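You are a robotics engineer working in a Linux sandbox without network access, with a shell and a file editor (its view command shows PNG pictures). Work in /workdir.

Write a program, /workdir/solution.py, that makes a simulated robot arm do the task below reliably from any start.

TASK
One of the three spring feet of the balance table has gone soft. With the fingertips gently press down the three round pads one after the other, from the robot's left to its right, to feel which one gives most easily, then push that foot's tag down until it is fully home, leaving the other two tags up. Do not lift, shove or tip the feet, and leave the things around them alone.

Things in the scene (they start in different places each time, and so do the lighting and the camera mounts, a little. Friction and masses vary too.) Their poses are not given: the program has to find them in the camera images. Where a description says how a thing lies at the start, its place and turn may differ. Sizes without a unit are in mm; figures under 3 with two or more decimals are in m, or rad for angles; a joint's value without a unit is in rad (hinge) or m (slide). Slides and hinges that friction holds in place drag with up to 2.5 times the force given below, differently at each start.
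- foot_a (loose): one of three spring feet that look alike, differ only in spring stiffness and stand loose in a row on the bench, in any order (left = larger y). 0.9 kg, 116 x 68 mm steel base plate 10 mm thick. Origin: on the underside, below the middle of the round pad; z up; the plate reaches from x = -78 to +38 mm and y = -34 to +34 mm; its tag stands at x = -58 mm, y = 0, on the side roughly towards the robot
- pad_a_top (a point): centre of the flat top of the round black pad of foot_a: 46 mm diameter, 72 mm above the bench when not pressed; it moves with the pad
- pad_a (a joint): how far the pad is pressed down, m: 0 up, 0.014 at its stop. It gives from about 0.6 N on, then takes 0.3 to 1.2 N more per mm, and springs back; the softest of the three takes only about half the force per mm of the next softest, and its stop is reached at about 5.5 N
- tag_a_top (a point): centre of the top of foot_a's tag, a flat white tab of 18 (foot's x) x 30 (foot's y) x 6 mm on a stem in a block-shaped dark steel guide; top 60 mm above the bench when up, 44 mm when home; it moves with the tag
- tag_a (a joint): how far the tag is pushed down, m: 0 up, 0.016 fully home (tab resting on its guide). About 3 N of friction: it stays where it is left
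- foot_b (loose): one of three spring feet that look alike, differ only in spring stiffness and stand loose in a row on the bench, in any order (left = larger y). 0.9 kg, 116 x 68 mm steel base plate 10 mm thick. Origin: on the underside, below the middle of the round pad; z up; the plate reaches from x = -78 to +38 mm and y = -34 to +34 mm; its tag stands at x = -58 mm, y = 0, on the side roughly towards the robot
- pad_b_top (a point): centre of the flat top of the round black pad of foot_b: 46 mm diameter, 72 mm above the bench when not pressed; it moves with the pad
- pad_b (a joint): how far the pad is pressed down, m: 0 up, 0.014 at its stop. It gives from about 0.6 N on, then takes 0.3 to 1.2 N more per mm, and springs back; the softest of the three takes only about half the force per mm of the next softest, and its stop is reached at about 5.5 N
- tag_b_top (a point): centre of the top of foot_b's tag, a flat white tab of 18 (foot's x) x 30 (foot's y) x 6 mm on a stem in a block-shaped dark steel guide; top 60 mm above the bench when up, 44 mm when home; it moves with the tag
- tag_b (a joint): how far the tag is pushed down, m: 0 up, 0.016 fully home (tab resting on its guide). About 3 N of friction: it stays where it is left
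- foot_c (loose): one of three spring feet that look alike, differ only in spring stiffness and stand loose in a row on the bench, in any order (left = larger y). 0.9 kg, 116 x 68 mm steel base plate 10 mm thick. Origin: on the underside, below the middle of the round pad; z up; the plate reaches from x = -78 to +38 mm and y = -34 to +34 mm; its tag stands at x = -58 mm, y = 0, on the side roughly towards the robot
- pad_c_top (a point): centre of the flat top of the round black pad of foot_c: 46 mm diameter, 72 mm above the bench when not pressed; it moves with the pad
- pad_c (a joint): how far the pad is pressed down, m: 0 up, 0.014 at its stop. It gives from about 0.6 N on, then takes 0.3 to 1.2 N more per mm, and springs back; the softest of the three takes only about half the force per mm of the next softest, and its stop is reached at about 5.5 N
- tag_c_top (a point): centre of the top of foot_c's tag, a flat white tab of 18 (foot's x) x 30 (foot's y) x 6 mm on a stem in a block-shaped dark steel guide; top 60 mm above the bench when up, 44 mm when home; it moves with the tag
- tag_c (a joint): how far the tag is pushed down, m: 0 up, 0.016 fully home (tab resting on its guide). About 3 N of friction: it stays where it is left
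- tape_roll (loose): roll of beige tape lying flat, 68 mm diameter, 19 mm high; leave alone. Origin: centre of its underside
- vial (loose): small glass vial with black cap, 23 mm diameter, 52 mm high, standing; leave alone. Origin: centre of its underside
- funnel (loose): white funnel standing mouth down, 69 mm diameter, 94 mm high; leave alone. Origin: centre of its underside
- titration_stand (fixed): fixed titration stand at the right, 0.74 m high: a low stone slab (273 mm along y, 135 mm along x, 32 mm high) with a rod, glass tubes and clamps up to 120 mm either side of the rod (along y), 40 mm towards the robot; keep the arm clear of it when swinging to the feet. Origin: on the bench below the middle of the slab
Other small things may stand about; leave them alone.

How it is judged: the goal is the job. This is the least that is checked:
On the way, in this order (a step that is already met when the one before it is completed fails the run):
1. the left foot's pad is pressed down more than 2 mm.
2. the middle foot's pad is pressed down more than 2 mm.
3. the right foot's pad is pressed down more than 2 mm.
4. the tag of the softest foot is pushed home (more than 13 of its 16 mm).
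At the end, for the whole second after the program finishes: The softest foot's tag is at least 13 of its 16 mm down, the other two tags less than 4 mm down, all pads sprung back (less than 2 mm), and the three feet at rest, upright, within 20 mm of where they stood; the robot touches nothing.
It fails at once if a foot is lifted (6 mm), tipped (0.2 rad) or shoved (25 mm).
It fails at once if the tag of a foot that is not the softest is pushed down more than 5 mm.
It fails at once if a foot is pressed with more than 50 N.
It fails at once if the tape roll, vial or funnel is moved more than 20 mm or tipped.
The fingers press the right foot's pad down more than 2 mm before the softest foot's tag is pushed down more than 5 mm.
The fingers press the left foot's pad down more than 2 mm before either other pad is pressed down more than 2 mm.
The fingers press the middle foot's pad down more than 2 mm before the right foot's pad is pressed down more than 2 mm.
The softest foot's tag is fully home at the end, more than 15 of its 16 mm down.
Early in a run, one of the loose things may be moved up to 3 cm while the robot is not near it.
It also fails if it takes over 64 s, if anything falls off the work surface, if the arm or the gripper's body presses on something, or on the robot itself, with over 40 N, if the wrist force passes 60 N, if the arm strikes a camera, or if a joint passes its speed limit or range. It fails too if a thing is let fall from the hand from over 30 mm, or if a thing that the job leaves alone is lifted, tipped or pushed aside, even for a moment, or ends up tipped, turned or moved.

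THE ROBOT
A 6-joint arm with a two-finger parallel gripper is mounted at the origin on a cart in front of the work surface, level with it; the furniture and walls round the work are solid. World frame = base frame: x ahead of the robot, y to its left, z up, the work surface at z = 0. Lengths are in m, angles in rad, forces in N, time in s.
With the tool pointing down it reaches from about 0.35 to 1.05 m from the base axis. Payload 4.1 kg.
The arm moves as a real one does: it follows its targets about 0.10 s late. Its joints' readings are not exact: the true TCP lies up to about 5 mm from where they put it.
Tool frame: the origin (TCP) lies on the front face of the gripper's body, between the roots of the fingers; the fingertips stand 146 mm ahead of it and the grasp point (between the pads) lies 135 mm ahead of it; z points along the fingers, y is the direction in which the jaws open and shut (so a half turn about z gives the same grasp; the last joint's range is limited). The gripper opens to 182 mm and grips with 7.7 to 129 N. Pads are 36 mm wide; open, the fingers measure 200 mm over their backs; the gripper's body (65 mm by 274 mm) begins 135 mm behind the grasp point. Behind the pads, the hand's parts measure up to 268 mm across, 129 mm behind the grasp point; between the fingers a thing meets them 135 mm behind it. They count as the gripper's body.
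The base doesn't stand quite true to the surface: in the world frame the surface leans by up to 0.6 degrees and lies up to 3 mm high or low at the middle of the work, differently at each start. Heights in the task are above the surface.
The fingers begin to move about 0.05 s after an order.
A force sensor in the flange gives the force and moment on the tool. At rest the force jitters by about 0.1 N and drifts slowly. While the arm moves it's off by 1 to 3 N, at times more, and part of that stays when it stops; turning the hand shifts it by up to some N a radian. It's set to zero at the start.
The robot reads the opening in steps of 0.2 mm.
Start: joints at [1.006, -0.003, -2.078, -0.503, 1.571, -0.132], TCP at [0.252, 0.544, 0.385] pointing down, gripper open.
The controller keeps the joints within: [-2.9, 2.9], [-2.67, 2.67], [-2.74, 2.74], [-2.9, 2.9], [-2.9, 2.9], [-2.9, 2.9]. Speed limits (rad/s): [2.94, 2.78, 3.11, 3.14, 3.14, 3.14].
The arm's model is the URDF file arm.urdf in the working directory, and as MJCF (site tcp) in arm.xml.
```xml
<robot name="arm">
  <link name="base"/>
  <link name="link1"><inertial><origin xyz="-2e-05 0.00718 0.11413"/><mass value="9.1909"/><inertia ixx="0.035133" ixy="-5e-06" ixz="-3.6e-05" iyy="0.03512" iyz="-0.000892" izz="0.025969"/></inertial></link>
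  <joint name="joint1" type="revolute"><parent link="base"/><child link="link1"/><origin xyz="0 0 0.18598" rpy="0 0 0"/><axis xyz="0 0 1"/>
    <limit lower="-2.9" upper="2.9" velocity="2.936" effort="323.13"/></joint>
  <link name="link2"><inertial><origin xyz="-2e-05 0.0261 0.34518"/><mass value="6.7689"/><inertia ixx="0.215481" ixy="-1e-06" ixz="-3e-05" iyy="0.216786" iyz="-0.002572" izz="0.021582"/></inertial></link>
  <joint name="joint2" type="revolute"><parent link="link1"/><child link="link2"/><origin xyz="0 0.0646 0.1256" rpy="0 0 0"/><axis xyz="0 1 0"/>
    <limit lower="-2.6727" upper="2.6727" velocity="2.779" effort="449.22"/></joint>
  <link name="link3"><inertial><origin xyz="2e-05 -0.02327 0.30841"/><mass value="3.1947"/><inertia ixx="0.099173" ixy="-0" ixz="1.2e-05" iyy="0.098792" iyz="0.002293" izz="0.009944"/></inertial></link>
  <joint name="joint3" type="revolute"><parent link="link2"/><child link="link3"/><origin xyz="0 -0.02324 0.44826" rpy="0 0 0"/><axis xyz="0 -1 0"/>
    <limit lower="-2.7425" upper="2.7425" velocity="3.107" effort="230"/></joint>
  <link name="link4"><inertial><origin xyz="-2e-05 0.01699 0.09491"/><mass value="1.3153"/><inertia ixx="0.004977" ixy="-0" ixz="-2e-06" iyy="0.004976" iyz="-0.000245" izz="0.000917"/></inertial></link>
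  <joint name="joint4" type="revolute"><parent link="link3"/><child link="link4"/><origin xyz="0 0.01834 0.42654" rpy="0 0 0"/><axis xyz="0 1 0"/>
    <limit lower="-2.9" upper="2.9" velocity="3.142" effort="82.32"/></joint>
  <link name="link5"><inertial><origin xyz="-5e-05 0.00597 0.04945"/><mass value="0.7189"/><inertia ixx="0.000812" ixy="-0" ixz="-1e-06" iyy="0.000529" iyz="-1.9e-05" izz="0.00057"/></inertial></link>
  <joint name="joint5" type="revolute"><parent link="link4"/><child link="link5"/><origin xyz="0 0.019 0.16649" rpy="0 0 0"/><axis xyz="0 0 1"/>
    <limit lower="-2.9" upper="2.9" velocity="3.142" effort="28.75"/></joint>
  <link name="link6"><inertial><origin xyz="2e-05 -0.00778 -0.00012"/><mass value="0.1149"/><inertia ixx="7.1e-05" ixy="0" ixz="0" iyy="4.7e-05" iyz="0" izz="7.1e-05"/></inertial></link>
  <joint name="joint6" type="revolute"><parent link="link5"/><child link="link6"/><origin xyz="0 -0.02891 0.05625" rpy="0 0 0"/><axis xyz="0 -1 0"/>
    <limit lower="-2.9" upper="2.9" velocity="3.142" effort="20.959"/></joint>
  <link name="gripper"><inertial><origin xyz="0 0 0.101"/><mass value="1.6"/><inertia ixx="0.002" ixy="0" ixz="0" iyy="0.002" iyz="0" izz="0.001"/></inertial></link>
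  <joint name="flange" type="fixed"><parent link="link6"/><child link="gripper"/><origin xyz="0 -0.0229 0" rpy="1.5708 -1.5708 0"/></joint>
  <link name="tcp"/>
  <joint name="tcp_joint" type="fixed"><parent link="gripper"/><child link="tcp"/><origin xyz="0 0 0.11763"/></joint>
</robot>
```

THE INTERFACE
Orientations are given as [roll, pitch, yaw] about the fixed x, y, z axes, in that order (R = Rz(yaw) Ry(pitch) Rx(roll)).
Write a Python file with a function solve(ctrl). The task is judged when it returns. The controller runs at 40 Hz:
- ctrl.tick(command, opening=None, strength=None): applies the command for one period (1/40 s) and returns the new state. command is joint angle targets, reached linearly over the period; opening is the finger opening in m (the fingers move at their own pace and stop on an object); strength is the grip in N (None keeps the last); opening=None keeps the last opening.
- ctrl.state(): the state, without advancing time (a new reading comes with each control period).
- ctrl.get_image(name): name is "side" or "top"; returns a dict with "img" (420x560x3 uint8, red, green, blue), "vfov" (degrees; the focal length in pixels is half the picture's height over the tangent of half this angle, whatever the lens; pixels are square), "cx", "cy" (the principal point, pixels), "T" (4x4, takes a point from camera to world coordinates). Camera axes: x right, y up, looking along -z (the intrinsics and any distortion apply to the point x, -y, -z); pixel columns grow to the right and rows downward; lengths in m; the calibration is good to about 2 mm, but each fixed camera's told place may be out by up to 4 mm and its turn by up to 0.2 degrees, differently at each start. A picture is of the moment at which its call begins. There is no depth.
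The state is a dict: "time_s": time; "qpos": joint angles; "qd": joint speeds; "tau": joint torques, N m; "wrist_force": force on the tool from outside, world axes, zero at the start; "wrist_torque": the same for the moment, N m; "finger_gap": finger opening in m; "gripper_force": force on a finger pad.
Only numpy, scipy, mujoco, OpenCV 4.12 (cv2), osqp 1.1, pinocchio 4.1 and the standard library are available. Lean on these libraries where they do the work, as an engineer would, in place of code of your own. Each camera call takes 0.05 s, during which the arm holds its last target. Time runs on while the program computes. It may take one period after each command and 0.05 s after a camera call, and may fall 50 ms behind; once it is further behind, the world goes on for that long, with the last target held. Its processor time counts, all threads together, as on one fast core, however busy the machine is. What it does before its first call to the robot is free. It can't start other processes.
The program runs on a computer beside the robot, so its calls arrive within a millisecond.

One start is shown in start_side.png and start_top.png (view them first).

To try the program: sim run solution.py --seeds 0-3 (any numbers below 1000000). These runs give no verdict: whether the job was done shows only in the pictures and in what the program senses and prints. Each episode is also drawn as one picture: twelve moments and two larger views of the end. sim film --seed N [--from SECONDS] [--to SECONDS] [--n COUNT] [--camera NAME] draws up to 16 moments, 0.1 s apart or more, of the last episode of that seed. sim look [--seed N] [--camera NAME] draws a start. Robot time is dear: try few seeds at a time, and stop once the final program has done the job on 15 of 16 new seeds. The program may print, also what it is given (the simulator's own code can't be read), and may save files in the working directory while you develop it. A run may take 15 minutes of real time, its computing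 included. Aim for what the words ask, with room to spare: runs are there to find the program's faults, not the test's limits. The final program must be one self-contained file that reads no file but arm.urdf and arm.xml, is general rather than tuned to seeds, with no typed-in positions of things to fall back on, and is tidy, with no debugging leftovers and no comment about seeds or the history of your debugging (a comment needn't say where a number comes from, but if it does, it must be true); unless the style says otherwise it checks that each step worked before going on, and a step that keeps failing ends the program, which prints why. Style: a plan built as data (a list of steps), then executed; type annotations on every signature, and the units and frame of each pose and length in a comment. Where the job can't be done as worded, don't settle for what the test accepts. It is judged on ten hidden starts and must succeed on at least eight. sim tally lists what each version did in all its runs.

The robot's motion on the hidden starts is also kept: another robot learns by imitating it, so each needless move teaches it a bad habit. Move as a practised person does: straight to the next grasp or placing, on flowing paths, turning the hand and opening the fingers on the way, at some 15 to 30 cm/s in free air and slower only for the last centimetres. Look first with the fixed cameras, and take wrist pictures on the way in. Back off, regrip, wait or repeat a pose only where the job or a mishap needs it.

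View /workdir/start_side.png

View /workdir/start_top.png

```bash
cd /workdir; ls -la; cat arm.xml; sim --help; nproc
```

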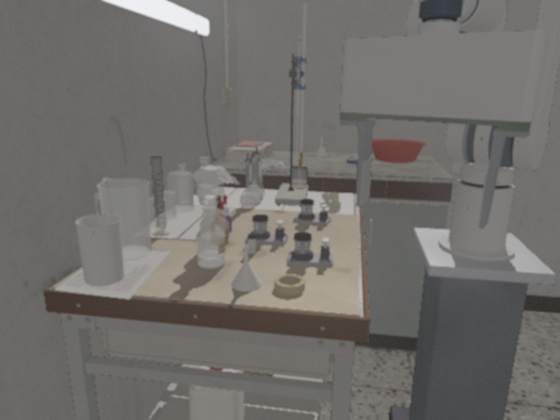

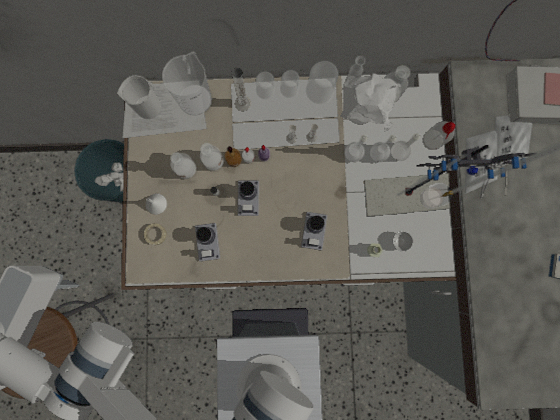

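```text
total 716
drwxr-xr-x  3 agent agent   4096 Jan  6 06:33 .
drwxr-xr-x 23 root  root    4096 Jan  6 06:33 ..
-rw-r--r--  1 agent agent   3058 Jan  1  1970 arm.urdf
-rw-r--r--  1 agent agent   2097 Jan  1  1970 arm.xml
drwxr-xr-x  2 agent agent   4096 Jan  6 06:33 pics
-rw-r--r--  1 agent agent 317088 Jan  1  1970 start_side.png
-rw-r--r--  1 agent agent 391916 Jan  1  1970 start_top.png
<mujoco model="arm">
  <compiler angle="radian" eulerseq="XYZ"/>
  <worldbody>
    <body name="link1" pos="0 0 0.18598" euler="0 0 0">
      <joint name="joint1" axis="0 0 1" range="-2.9 2.9" armature="11.9"/>
      <inertial pos="-2e-05 0.00718 0.11413" mass="9.1909" fullinertia="0.035133 0.03512 0.025969 -5e-06 -3.6e-05 -0.000892"/>
      <body name="link2" pos="0 0.0646 0.1256" euler="0 0 0">
        <joint name="joint2" axis="0 1 0" range="-2.6727 2.6727" armature="20.3"/>
        <inertial pos="-2e-05 0.0261 0.34518" mass="6.7689" fullinertia="0.215481 0.216786 0.021582 -1e-06 -3e-05 -0.002572"/>
        <body name="link3" pos="0 -0.02324 0.44826" euler="0 0 0">
          <joint name="joint3" axis="0 -1 0" range="-2.7425 2.7425" armature="6.98"/>
          <inertial pos="2e-05 -0.02327 0.30841" mass="3.1947" fullinertia="0.099173 0.098792 0.009944 -0 1.2e-05 0.002293"/>
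          <body name="link4" pos="0 0.01834 0.42654" euler="0 0 0">
            <joint name="joint4" axis="0 1 0" range="-2.9 2.9" armature="0.504"/>
            <inertial pos="-2e-05 0.01699 0.09491" mass="1.3153" fullinertia="0.004977 0.004976 0.000917 -0 -2e-06 -0.000245"/>
            <body name="link5" pos="0 0.019 0.16649" euler="0 0 0">
              <joint name="joint5" axis="0 0 1" range="-2.9 2.9" armature="0.152"/>
              <inertial pos="-5e-05 0.00597 0.04945" mass="0.7189" fullinertia="0.000812 0.000529 0.00057 -0 -1e-06 -1.9e-05"/>
              <body name="link6" pos="0 -0.02891 0.05625" euler="0 0 0">
                <joint name="joint6" axis="0 -1 0" range="-2.9 2.9" armature="0.114"/>
                <inertial pos="2e-05 -0.00778 -0.00012" mass="0.1149" fullinertia="7.1e-05 4.7e-05 7.1e-05 0 0 0"/>
                <body name="gripper" pos="0 -0.0229 0" euler="1.5708 -1.5708 0">
                  <inertial pos="0 0 0.101" mass="1.6" diaginertia="0.002 0.002 0.001"/>
                  <site name="tcp" pos="0 0 0.11763"/>
                </body>
              </body>
            </body>
          </body>
        </body>
      </body>
    </body>
  </worldbody>
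</mujoco>usage: sim [-h] {run,look,film,tally} ...

positional arguments:
  {run,look,film,tally}

options:
  -h, --help            show this help message and exit
4
```

```bash
cd /workdir; sim run --help; sim look --help; sim film --help; ls pics; python -c "
import cv2
a=cv2.imread('start_top.png');b=cv2.imread('start_side.png')
cv2.imwrite('z1.png',cv2.resize(a[140:290,130:360],None,fx=5,fy=5,interpolation=cv2.INTER_CUBIC))
cv2.imwrite('z2.png',cv2.resize(b[170:310,190:370],None,fx=6,fy=6,interpolation=cv2.INTER_CUBIC))"
```

View /workdir/z1.png

View /workdir/z2.png

```text
usage: sim run [-h] [--seeds SEEDS] [--film] program

positional arguments:
  program

options:
  -h, --help     show this help message and exit
  --seeds SEEDS
  --film
usage: sim look [-h] [--seed SEED] [--camera CAMERA]

options:
  -h, --help       show this help message and exit
  --seed SEED
  --camera CAMERA
usage: sim film [-h] [--seed SEED] [--from START] [--to STOP] [--n N]
                [--camera CAMERA]

options:
  -h, --help       show this help message and exit
  --seed SEED
  --from START
  --to STOP
  --n N
  --camera CAMERA
```

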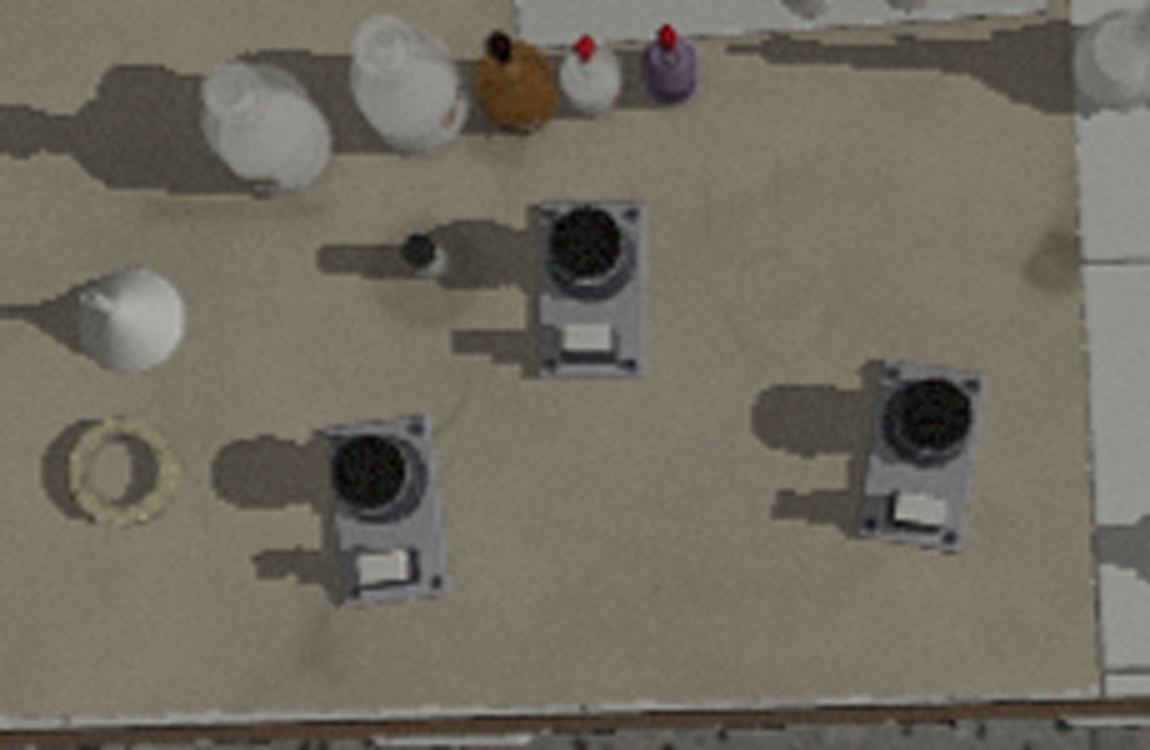

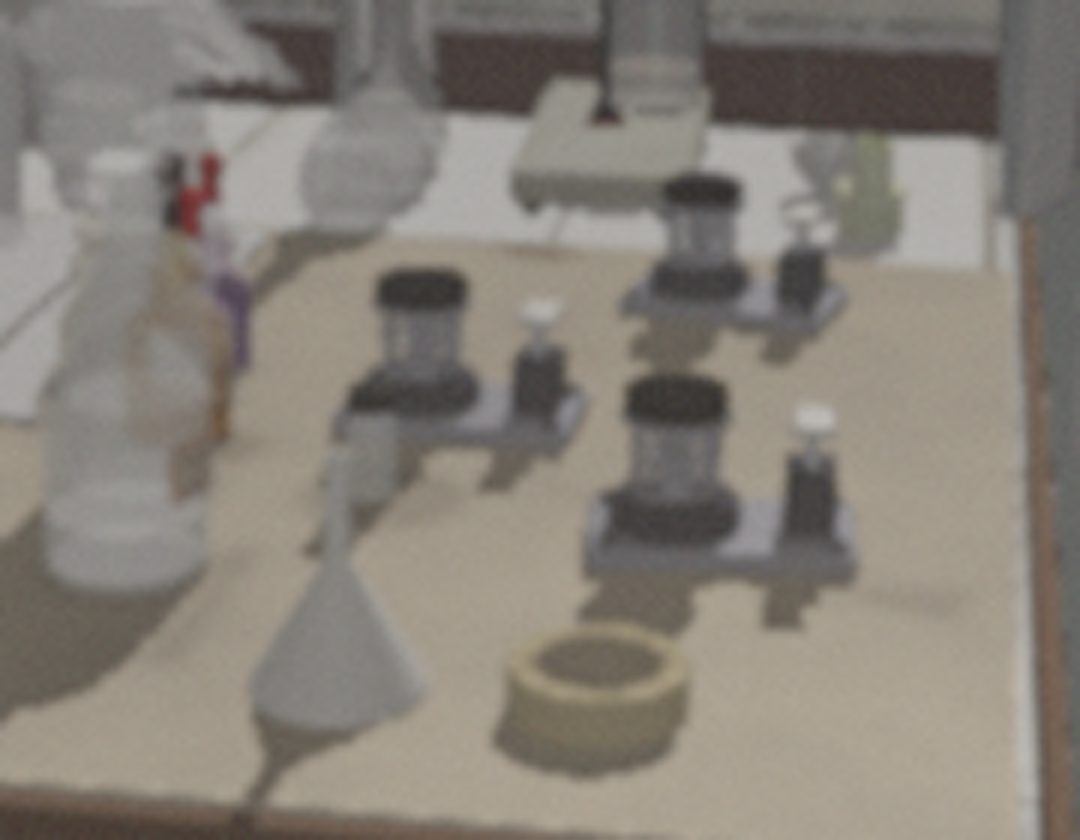

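```bash
cd /workdir; mkdir -p data; cat > cap.py <<'E'
import numpy as np, pickle, time, os
def solve(ctrl):
    d={n:ctrl.get_image(n) for n in ("top","side")}
    d['s']=ctrl.state()
    n=len(os.listdir('data'))
    import zlib
    k=zlib.crc32(d['top']['T'].tobytes()) if hasattr(d['top']['T'],'tobytes') else n
    pickle.dump(d,open(f'data/c_{k}.pkl','wb'))
    print(k)
    for c in ("top","side"): print({a:np.round(b,3).tolist() for a,b in d[c].items() if a!='img'})
    print(d['s'])
E
time sim run cap.py --seeds 0-11; ls data pics
```

```text
seed 0: ran (1.4 s)
  peaks (forces smoothed over 0.04 s; joint_speed as a share of its limit): {'wrist_N': 0.02, 'joint_speed': 0.0}
  printed:
    2831386596
    {'vfov': 51.532, 'cx': 274.806, 'cy': 208.297, 'T': [[0.004, 0.989, -0.147, 0.373], [-1.0, 0.004, -0.004, -0.024], [-0.003, 0.147, 0.989, 1.373], [0.0, 0.0, 0.0, 1.0]]}
    {'vfov': 51.35, 'cx': 282.225, 'cy': 209.811, 'T': [[-0.987, 0.028, -0.159, 0.337], [-0.16, -0.263, 0.951, 1.223], [-0.016, 0.964, 0.264, 0.428], [0.0, 0.0, 0.0, 1.0]]}
    {'time_s': 0.1, 'qpos': array([ 1.00550211, -0.00295498, -2.07835636, -0.50316131,  1.57080473,
           -0.13149957]), 'qd': array([-0.00115044, -0.00148304,  0.00050603, -0.00045524, -0.0008549 ,
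           -0.00018334]), 'tau': array([ 4.50475509e-02, -4.10101200e+01,  3.80914431e+01, -6.50536254e+00,
           -2.00473346e-02,  6.64151020e-02]), 'wrist_force': array([-0.0282099 , -0.20596915,  0.07634082]), 'wrist_torque': array([ 0.01183112, -0.00302213,  0.00887954]), 'gripper_force': 0.0, 'finger_gap': 0.18216000000000002}
seed 1: ran (1.4 s)
  peaks (forces smoothed over 0.04 s; joint_speed as a share of its limit): {'wrist_N': 0.02, 'joint_speed': 0.0}
  printed:
    2142030263
    {'vfov': 51.532, 'cx': 274.806, 'cy': 208.297, 'T': [[-0.019, 0.993, -0.114, 0.387], [-1.0, -0.018, 0.008, -0.027], [0.006, 0.114, 0.993, 1.369], [0.0, 0.0, 0.0, 1.0]]}
    {'vfov': 51.35, 'cx': 282.225, 'cy': 209.811, 'T': [[-0.99, 0.041, -0.139, 0.358], [-0.144, -0.279, 0.949, 1.231], [-0.0, 0.96, 0.282, 0.442], [0.0, 0.0, 0.0, 1.0]]}
    {'time_s': 0.1, 'qpos': array([ 1.00550716, -0.00295904, -2.0783595 , -0.50316608,  1.5708064 ,
           -0.13149845]), 'qd': array([ 3.50414758e-04,  8.14671018e-05, -5.31530339e-05, -9.87521348e-04,
            4.38751772e-04,  9.61574745e-06]), 'tau': array([-2.74268321e-01, -2.80986572e+01,  2.87505530e+01, -6.49765312e+00,
            1.28688490e-02,  7.75456898e-03]), 'wrist_force': array([ 0.32142402, -0.04011757,  0.07734279]), 'wrist_torque': array([-0.00118021,  0.00767682,  0.00741793]), 'gripper_force': 0.0, 'finger_gap': 0.18216000000000002}
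seed 2: ran (1.4 s)
  peaks (forces smoothed over 0.04 s; joint_speed as a share of its limit): {'wrist_N': 0.02, 'joint_speed': 0.0}
  printed:
    1116028049
    {'vfov': 51.532, 'cx': 274.806, 'cy': 208.297, 'T': [[-0.029, 0.989, -0.144, 0.357], [-0.999, -0.03, -0.009, -0.044], [-0.013, 0.143, 0.99, 1.393], [0.0, 0.0, 0.0, 1.0]]}
    {'vfov': 51.35, 'cx': 282.225, 'cy': 209.811, 'T': [[-0.987, 0.02, -0.161, 0.358], [-0.16, -0.278, 0.947, 1.221], [-0.026, 0.96, 0.278, 0.443], [0.0, 0.0, 0.0, 1.0]]}
    {'time_s': 0.1, 'qpos': array([ 1.00549644, -0.00295552, -2.07835759, -0.50316411,  1.57080345,
           -0.13149986]), 'qd': array([-1.86693385e-05, -6.36494599e-05,  5.22817318e-04,  1.02147703e-03,
            7.08830195e-04, -1.89242496e-04]), 'tau': array([-1.21634379e-01, -4.10777077e+01,  2.86385635e+01, -6.43784826e+00,
           -1.57180439e-02, -2.08647270e-02]), 'wrist_force': array([ 0.11415081, -0.09184686, -0.26305374]), 'wrist_torque': array([-2.01050387e-05,  1.51699315e-02, -1.07643512e-02]), 'gripper_force': 0.0, 'finger_gap': 0.18216000000000002}
seed 3: ran (1.4 s)
  peaks (forces smoothed over 0.04 s; joint_speed as a share of its limit): {'wrist_N': 0.03, 'joint_speed': 0.0}
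  printed:
    189192418
    {'vfov': 51.532, 'cx': 274.806, 'cy': 208.297, 'T': [[-0.012, 0.99, -0.14, 0.361], [-1.0, -0.013, -0.007, -0.039], [-0.008, 0.14, 0.99, 1.386], [0.0, 0.0, 0.0, 1.0]]}
    {'vfov': 51.35, 'cx': 282.225, 'cy': 209.811, 'T': [[-0.983, 0.067, -0.172, 0.332], [-0.184, -0.272, 0.945, 1.22], [0.017, 0.96, 0.28, 0.431], [0.0, 0.0, 0.0, 1.0]]}
    {'time_s': 0.1, 'qpos': array([ 1.00549371, -0.00295306, -2.07835528, -0.50316445,  1.5707975 ,
           -0.13150044]), 'qd': array([9.45806726e-04, 7.48964020e-04, 1.39249466e-05, 7.94107756e-04,
           8.42244837e-05, 5.97463002e-04]), 'tau': array([ 1.83102415e-01, -4.11904212e+01,  2.85804783e+01, -6.47024484e+00,
           -6.45196703e-02,  1.62343558e-03]), 'wrist_force': array([-0.13730326,  0.0258107 , -0.12450476]), 'wrist_torque': array([-0.01546903, -0.0068755 , -0.00169882]), 'gripper_force': 0.0, 'finger_gap': 0.18216000000000002}
seed 4: ran (1.4 s)
  peaks (forces smoothed over 0.04 s; joint_speed as a share of its limit): {'wrist_N': 0.02, 'joint_speed': 0.0}
  printed:
    1016765911
    {'vfov': 51.532, 'cx': 274.806, 'cy': 208.297, 'T': [[-0.031, 0.989, -0.143, 0.385], [-0.999, -0.03, 0.011, -0.027], [0.006, 0.143, 0.99, 1.369], [0.0, 0.0, 0.0, 1.0]]}
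    {'vfov': 51.35, 'cx': 282.225, 'cy': 209.811, 'T': [[-0.983, 0.078, -0.165, 0.346], [-0.179, -0.256, 0.95, 1.233], [0.032, 0.964, 0.265, 0.443], [0.0, 0.0, 0.0, 1.0]]}
    {'time_s': 0.1, 'qpos': array([ 1.00550389, -0.00295979, -2.0783583 , -0.50316315,  1.57080373,
           -0.13150125]), 'qd': array([ 3.37442577e-05, -3.68864919e-04,  5.11822410e-05,  2.23948333e-04,
           -9.71949014e-05,  5.91020760e-04]), 'tau': array([-2.03299303e-01, -4.05144594e+01,  3.82302678e+01, -6.45673392e+00,
           -2.23373207e-02,  3.33471692e-02]), 'wrist_force': array([-0.1709178 , -0.06309901, -0.04512596]), 'wrist_torque': array([ 0.01287068,  0.00675923, -0.0003485 ]), 'gripper_force': 0.0, 'finger_gap': 0.18216000000000002}
seed 5: ran (1.4 s)
  peaks (forces smoothed over 0.04 s; joint_speed as a share of its limit): {'wrist_N': 0.03, 'joint_speed': 0.0}
  printed:
    3294183261
    {'vfov': 51.532, 'cx': 274.806, 'cy': 208.297, 'T': [[-0.018, 0.988, -0.154, 0.351], [-1.0, -0.019, -0.005, -0.041], [-0.007, 0.154, 0.988, 1.394], [0.0, 0.0, 0.0, 1.0]]}
    {'vfov': 51.35, 'cx': 282.225, 'cy': 209.811, 'T': [[-0.99, 0.019, -0.141, 0.366], [-0.141, -0.284, 0.948, 1.217], [-0.022, 0.959, 0.284, 0.436], [0.0, 0.0, 0.0, 1.0]]}
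    {'time_s': 0.1, 'qpos': array([ 1.00550283, -0.00295698, -2.07835465, -0.50316521,  1.57080135,
           -0.13149944]), 'qd': array([ 0.00017507,  0.00018774, -0.00061105, -0.00109973, -0.00116978,
            0.00038625]), 'tau': array([-9.26524594e-02, -4.12119674e+01,  2.86471654e+01, -6.47978930e+00,
            1.01804307e-02,  3.18162824e-02]), 'wrist_force': array([ 0.09133932,  0.10757472, -0.12588127]), 'wrist_torque': array([ 0.00631261, -0.00968907, -0.00323254]), 'gripper_force': 0.0, 'finger_gap': 0.18216000000000002}
seed 6: ran (1.4 s)
  peaks (forces smoothed over 0.04 s; joint_speed as a share of its limit): {'wrist_N': 0.02, 'joint_speed': 0.0}
  printed:
    3872019149
    {'vfov': 51.532, 'cx': 274.806, 'cy': 208.297, 'T': [[0.023, 0.991, -0.132, 0.369], [-1.0, 0.022, -0.007, -0.05], [-0.004, 0.132, 0.991, 1.398], [0.0, 0.0, 0.0, 1.0]]}
    {'vfov': 51.35, 'cx': 282.225, 'cy': 209.811, 'T': [[-0.986, 0.055, -0.158, 0.343], [-0.168, -0.284, 0.944, 1.218], [0.007, 0.957, 0.289, 0.447], [0.0, 0.0, 0.0, 1.0]]}
    {'time_s': 0.1, 'qpos': array([ 1.0055042 , -0.0029594 , -2.07835612, -0.50316198,  1.57080346,
           -0.13150108]), 'qd': array([ 3.28904400e-05, -3.92186133e-05, -4.56505757e-04, -3.88591611e-06,
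           -4.73741016e-04, -7.25537473e-04]), 'tau': array([-2.65155415e-01, -4.06070087e+01,  3.82459200e+01, -6.50544420e+00,
           -2.90910935e-02, -3.14091557e-02]), 'wrist_force': array([-0.10230828, -0.20711545,  0.12043707]), 'wrist_torque': array([-0.01035474, -0.00025296,  0.01207571]), 'gripper_force': 0.0, 'finger_gap': 0.18216000000000002}
seed 7: ran (1.4 s)
  peaks (forces smoothed over 0.04 s; joint_speed as a share of its limit): {'wrist_N': 0.03, 'joint_speed': 0.0}
  printed:
    2279357177
    {'vfov': 51.532, 'cx': 274.806, 'cy': 208.297, 'T': [[-0.017, 0.991, -0.133, 0.371], [-1.0, -0.014, 0.019, -0.029], [0.017, 0.133, 0.991, 1.365], [0.0, 0.0, 0.0, 1.0]]}
    {'vfov': 51.35, 'cx': 282.225, 'cy': 209.811, 'T': [[-0.985, 0.06, -0.165, 0.337], [-0.175, -0.255, 0.951, 1.202], [0.015, 0.965, 0.262, 0.421], [0.0, 0.0, 0.0, 1.0]]}
    {'time_s': 0.1, 'qpos': array([ 1.0054939 , -0.002952  , -2.07835617, -0.50316314,  1.57080224,
           -0.13150025]), 'qd': array([ 7.82112024e-04, -9.62016575e-05,  1.76548656e-04,  1.06828527e-03,
           -1.43468765e-04, -3.25503415e-04]), 'tau': array([ 4.52046219e-02, -4.12298719e+01,  2.86404529e+01, -6.46331596e+00,
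            2.92690953e-02,  7.75536921e-03]), 'wrist_force': array([ 0.2016302 , -0.13854498, -0.14019967]), 'wrist_torque': array([ 0.00404509,  0.00047072, -0.00088346]), 'gripper_force': 0.0, 'finger_gap': 0.18216000000000002}
seed 8: ran (1.4 s)
  peaks (forces smoothed over 0.04 s; joint_speed as a share of its limit): {'wrist_N': 0.02, 'joint_speed': 0.0}
  printed:
    1061182885
    {'vfov': 51.532, 'cx': 274.806, 'cy': 208.297, 'T': [[-0.028, 0.988, -0.154, 0.355], [-1.0, -0.026, 0.015, -0.02], [0.011, 0.154, 0.988, 1.385], [0.0, 0.0, 0.0, 1.0]]}
    {'vfov': 51.35, 'cx': 282.225, 'cy': 209.811, 'T': [[-0.988, 0.031, -0.153, 0.367], [-0.156, -0.275, 0.949, 1.235], [-0.012, 0.961, 0.277, 0.433], [0.0, 0.0, 0.0, 1.0]]}
    {'time_s': 0.1, 'qpos': array([ 1.00550148, -0.00296114, -2.07835913, -0.50316295,  1.57080211,
           -0.13150154]), 'qd': array([-5.66960879e-04,  2.55680799e-05,  1.93500771e-04, -3.87317672e-04,
           -2.84794773e-04, -3.24189684e-04]), 'tau': array([ -0.14472154, -28.24387566,  38.25321197,  -6.42060232,
             0.04011138,   0.09144021]), 'wrist_force': array([-0.22962283, -0.39353686, -0.13083116]), 'wrist_torque': array([ 0.00017759, -0.0013222 ,  0.00324555]), 'gripper_force': 0.0, 'finger_gap': 0.18216000000000002}
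seed 9: ran (1.4 s)
  peaks (forces smoothed over 0.04 s; joint_speed as a share of its limit): {'wrist_N': 0.04, 'joint_speed': 0.0}
  printed:
    2368502102
    {'vfov': 51.532, 'cx': 274.806, 'cy': 208.297, 'T': [[0.011, 0.989, -0.15, 0.356], [-1.0, 0.009, -0.01, -0.03], [-0.009, 0.15, 0.989, 1.391], [0.0, 0.0, 0.0, 1.0]]}
    {'vfov': 51.35, 'cx': 282.225, 'cy': 209.811, 'T': [[-0.983, 0.076, -0.165, 0.359], [-0.179, -0.268, 0.947, 1.207], [0.028, 0.96, 0.277, 0.422], [0.0, 0.0, 0.0, 1.0]]}
    {'time_s': 0.1, 'qpos': array([ 1.00550288, -0.00295715, -2.07835803, -0.50316601,  1.57080254,
           -0.13149891]), 'qd': array([ 2.81966893e-04, -1.76256584e-03, -4.07430710e-04, -7.05997239e-04,
            9.53730537e-05,  7.24581755e-04]), 'tau': array([-1.40268423e-01, -4.05278657e+01,  2.88834912e+01, -6.39076753e+00,
           -1.29866921e-02, -3.39837107e-02]), 'wrist_force': array([ 0.14447682, -0.03619334, -0.0499713 ]), 'wrist_torque': array([-0.01720009,  0.00737192, -0.00880189]), 'gripper_force': 0.0, 'finger_gap': 0.18216000000000002}
seed 10: ran (1.4 s)
  peaks (forces smoothed over 0.04 s; joint_speed as a share of its limit): {'wrist_N': 0.02, 'joint_speed': 0.0}
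  printed:
    1765031573
    {'vfov': 51.532, 'cx': 274.806, 'cy': 208.297, 'T': [[-0.029, 0.991, -0.133, 0.373], [-1.0, -0.027, 0.012, -0.037], [0.008, 0.133, 0.991, 1.401], [0.0, 0.0, 0.0, 1.0]]}
    {'vfov': 51.35, 'cx': 282.225, 'cy': 209.811, 'T': [[-0.986, 0.076, -0.146, 0.354], [-0.161, -0.253, 0.954, 1.242], [0.036, 0.965, 0.262, 0.424], [0.0, 0.0, 0.0, 1.0]]}
    {'time_s': 0.1, 'qpos': array([ 1.00550526, -0.00296021, -2.07835806, -0.50316209,  1.57080416,
           -0.13150246]), 'qd': array([ 5.55669504e-05,  2.65596313e-04,  1.95178452e-05,  4.64410925e-04,
            1.82080631e-05, -5.74682205e-04]), 'tau': array([-2.56257495e-01, -4.07259151e+01,  2.86774949e+01, -6.48987954e+00,
            3.56906412e-02,  4.03394029e-02]), 'wrist_force': array([ 0.19218762,  0.02261279, -0.03038931]), 'wrist_torque': array([0.00014826, 0.00862579, 0.01486399]), 'gripper_force': 0.0, 'finger_gap': 0.18216000000000002}
seed 11: ran (1.4 s)
  peaks (forces smoothed over 0.04 s; joint_speed as a share of its limit): {'wrist_N': 0.02, 'joint_speed': 0.0}
  printed:
    2894792887
    {'vfov': 51.532, 'cx': 274.806, 'cy': 208.297, 'T': [[0.01, 0.986, -0.168, 0.347], [-1.0, 0.01, 0.002, -0.026], [0.004, 0.168, 0.986, 1.361], [0.0, 0.0, 0.0, 1.0]]}
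    {'vfov': 51.35, 'cx': 282.225, 'cy': 209.811, 'T': [[-0.984, 0.057, -0.168, 0.34], [-0.177, -0.247, 0.953, 1.224], [0.012, 0.967, 0.253, 0.413], [0.0, 0.0, 0.0, 1.0]]}
    {'time_s': 0.1, 'qpos': array([ 1.00549767, -0.00295996, -2.07835907, -0.50316037,  1.57079806,
           -0.13150143]), 'qd': array([-3.78224553e-04,  8.58864056e-05,  1.10513098e-04, -7.29295424e-04,
           -4.14682609e-04, -4.80623025e-04]), 'tau': array([  0.14540601, -40.59411253,  28.74138554,  -6.55507585,
            -0.06230247,   0.04670879]), 'wrist_force': array([-0.05888962, -0.03485826, -0.247567  ]), 'wrist_torque': array([-0.00695565, -0.00260796, -0.00056377]), 'gripper_force': 0.0, 'finger_gap': 0.18216000000000002}
12 run
data:
c_1016765911.pkl
c_1061182885.pkl
c_1116028049.pkl
c_1765031573.pkl
c_189192418.pkl
c_2142030263.pkl
c_2279357177.pkl
c_2368502102.pkl
c_2831386596.pkl
c_2894792887.pkl
c_3294183261.pkl
c_3872019149.pkl

pics:

real	0m18.748s
user	0m0.023s
sys	0m0.011s
```

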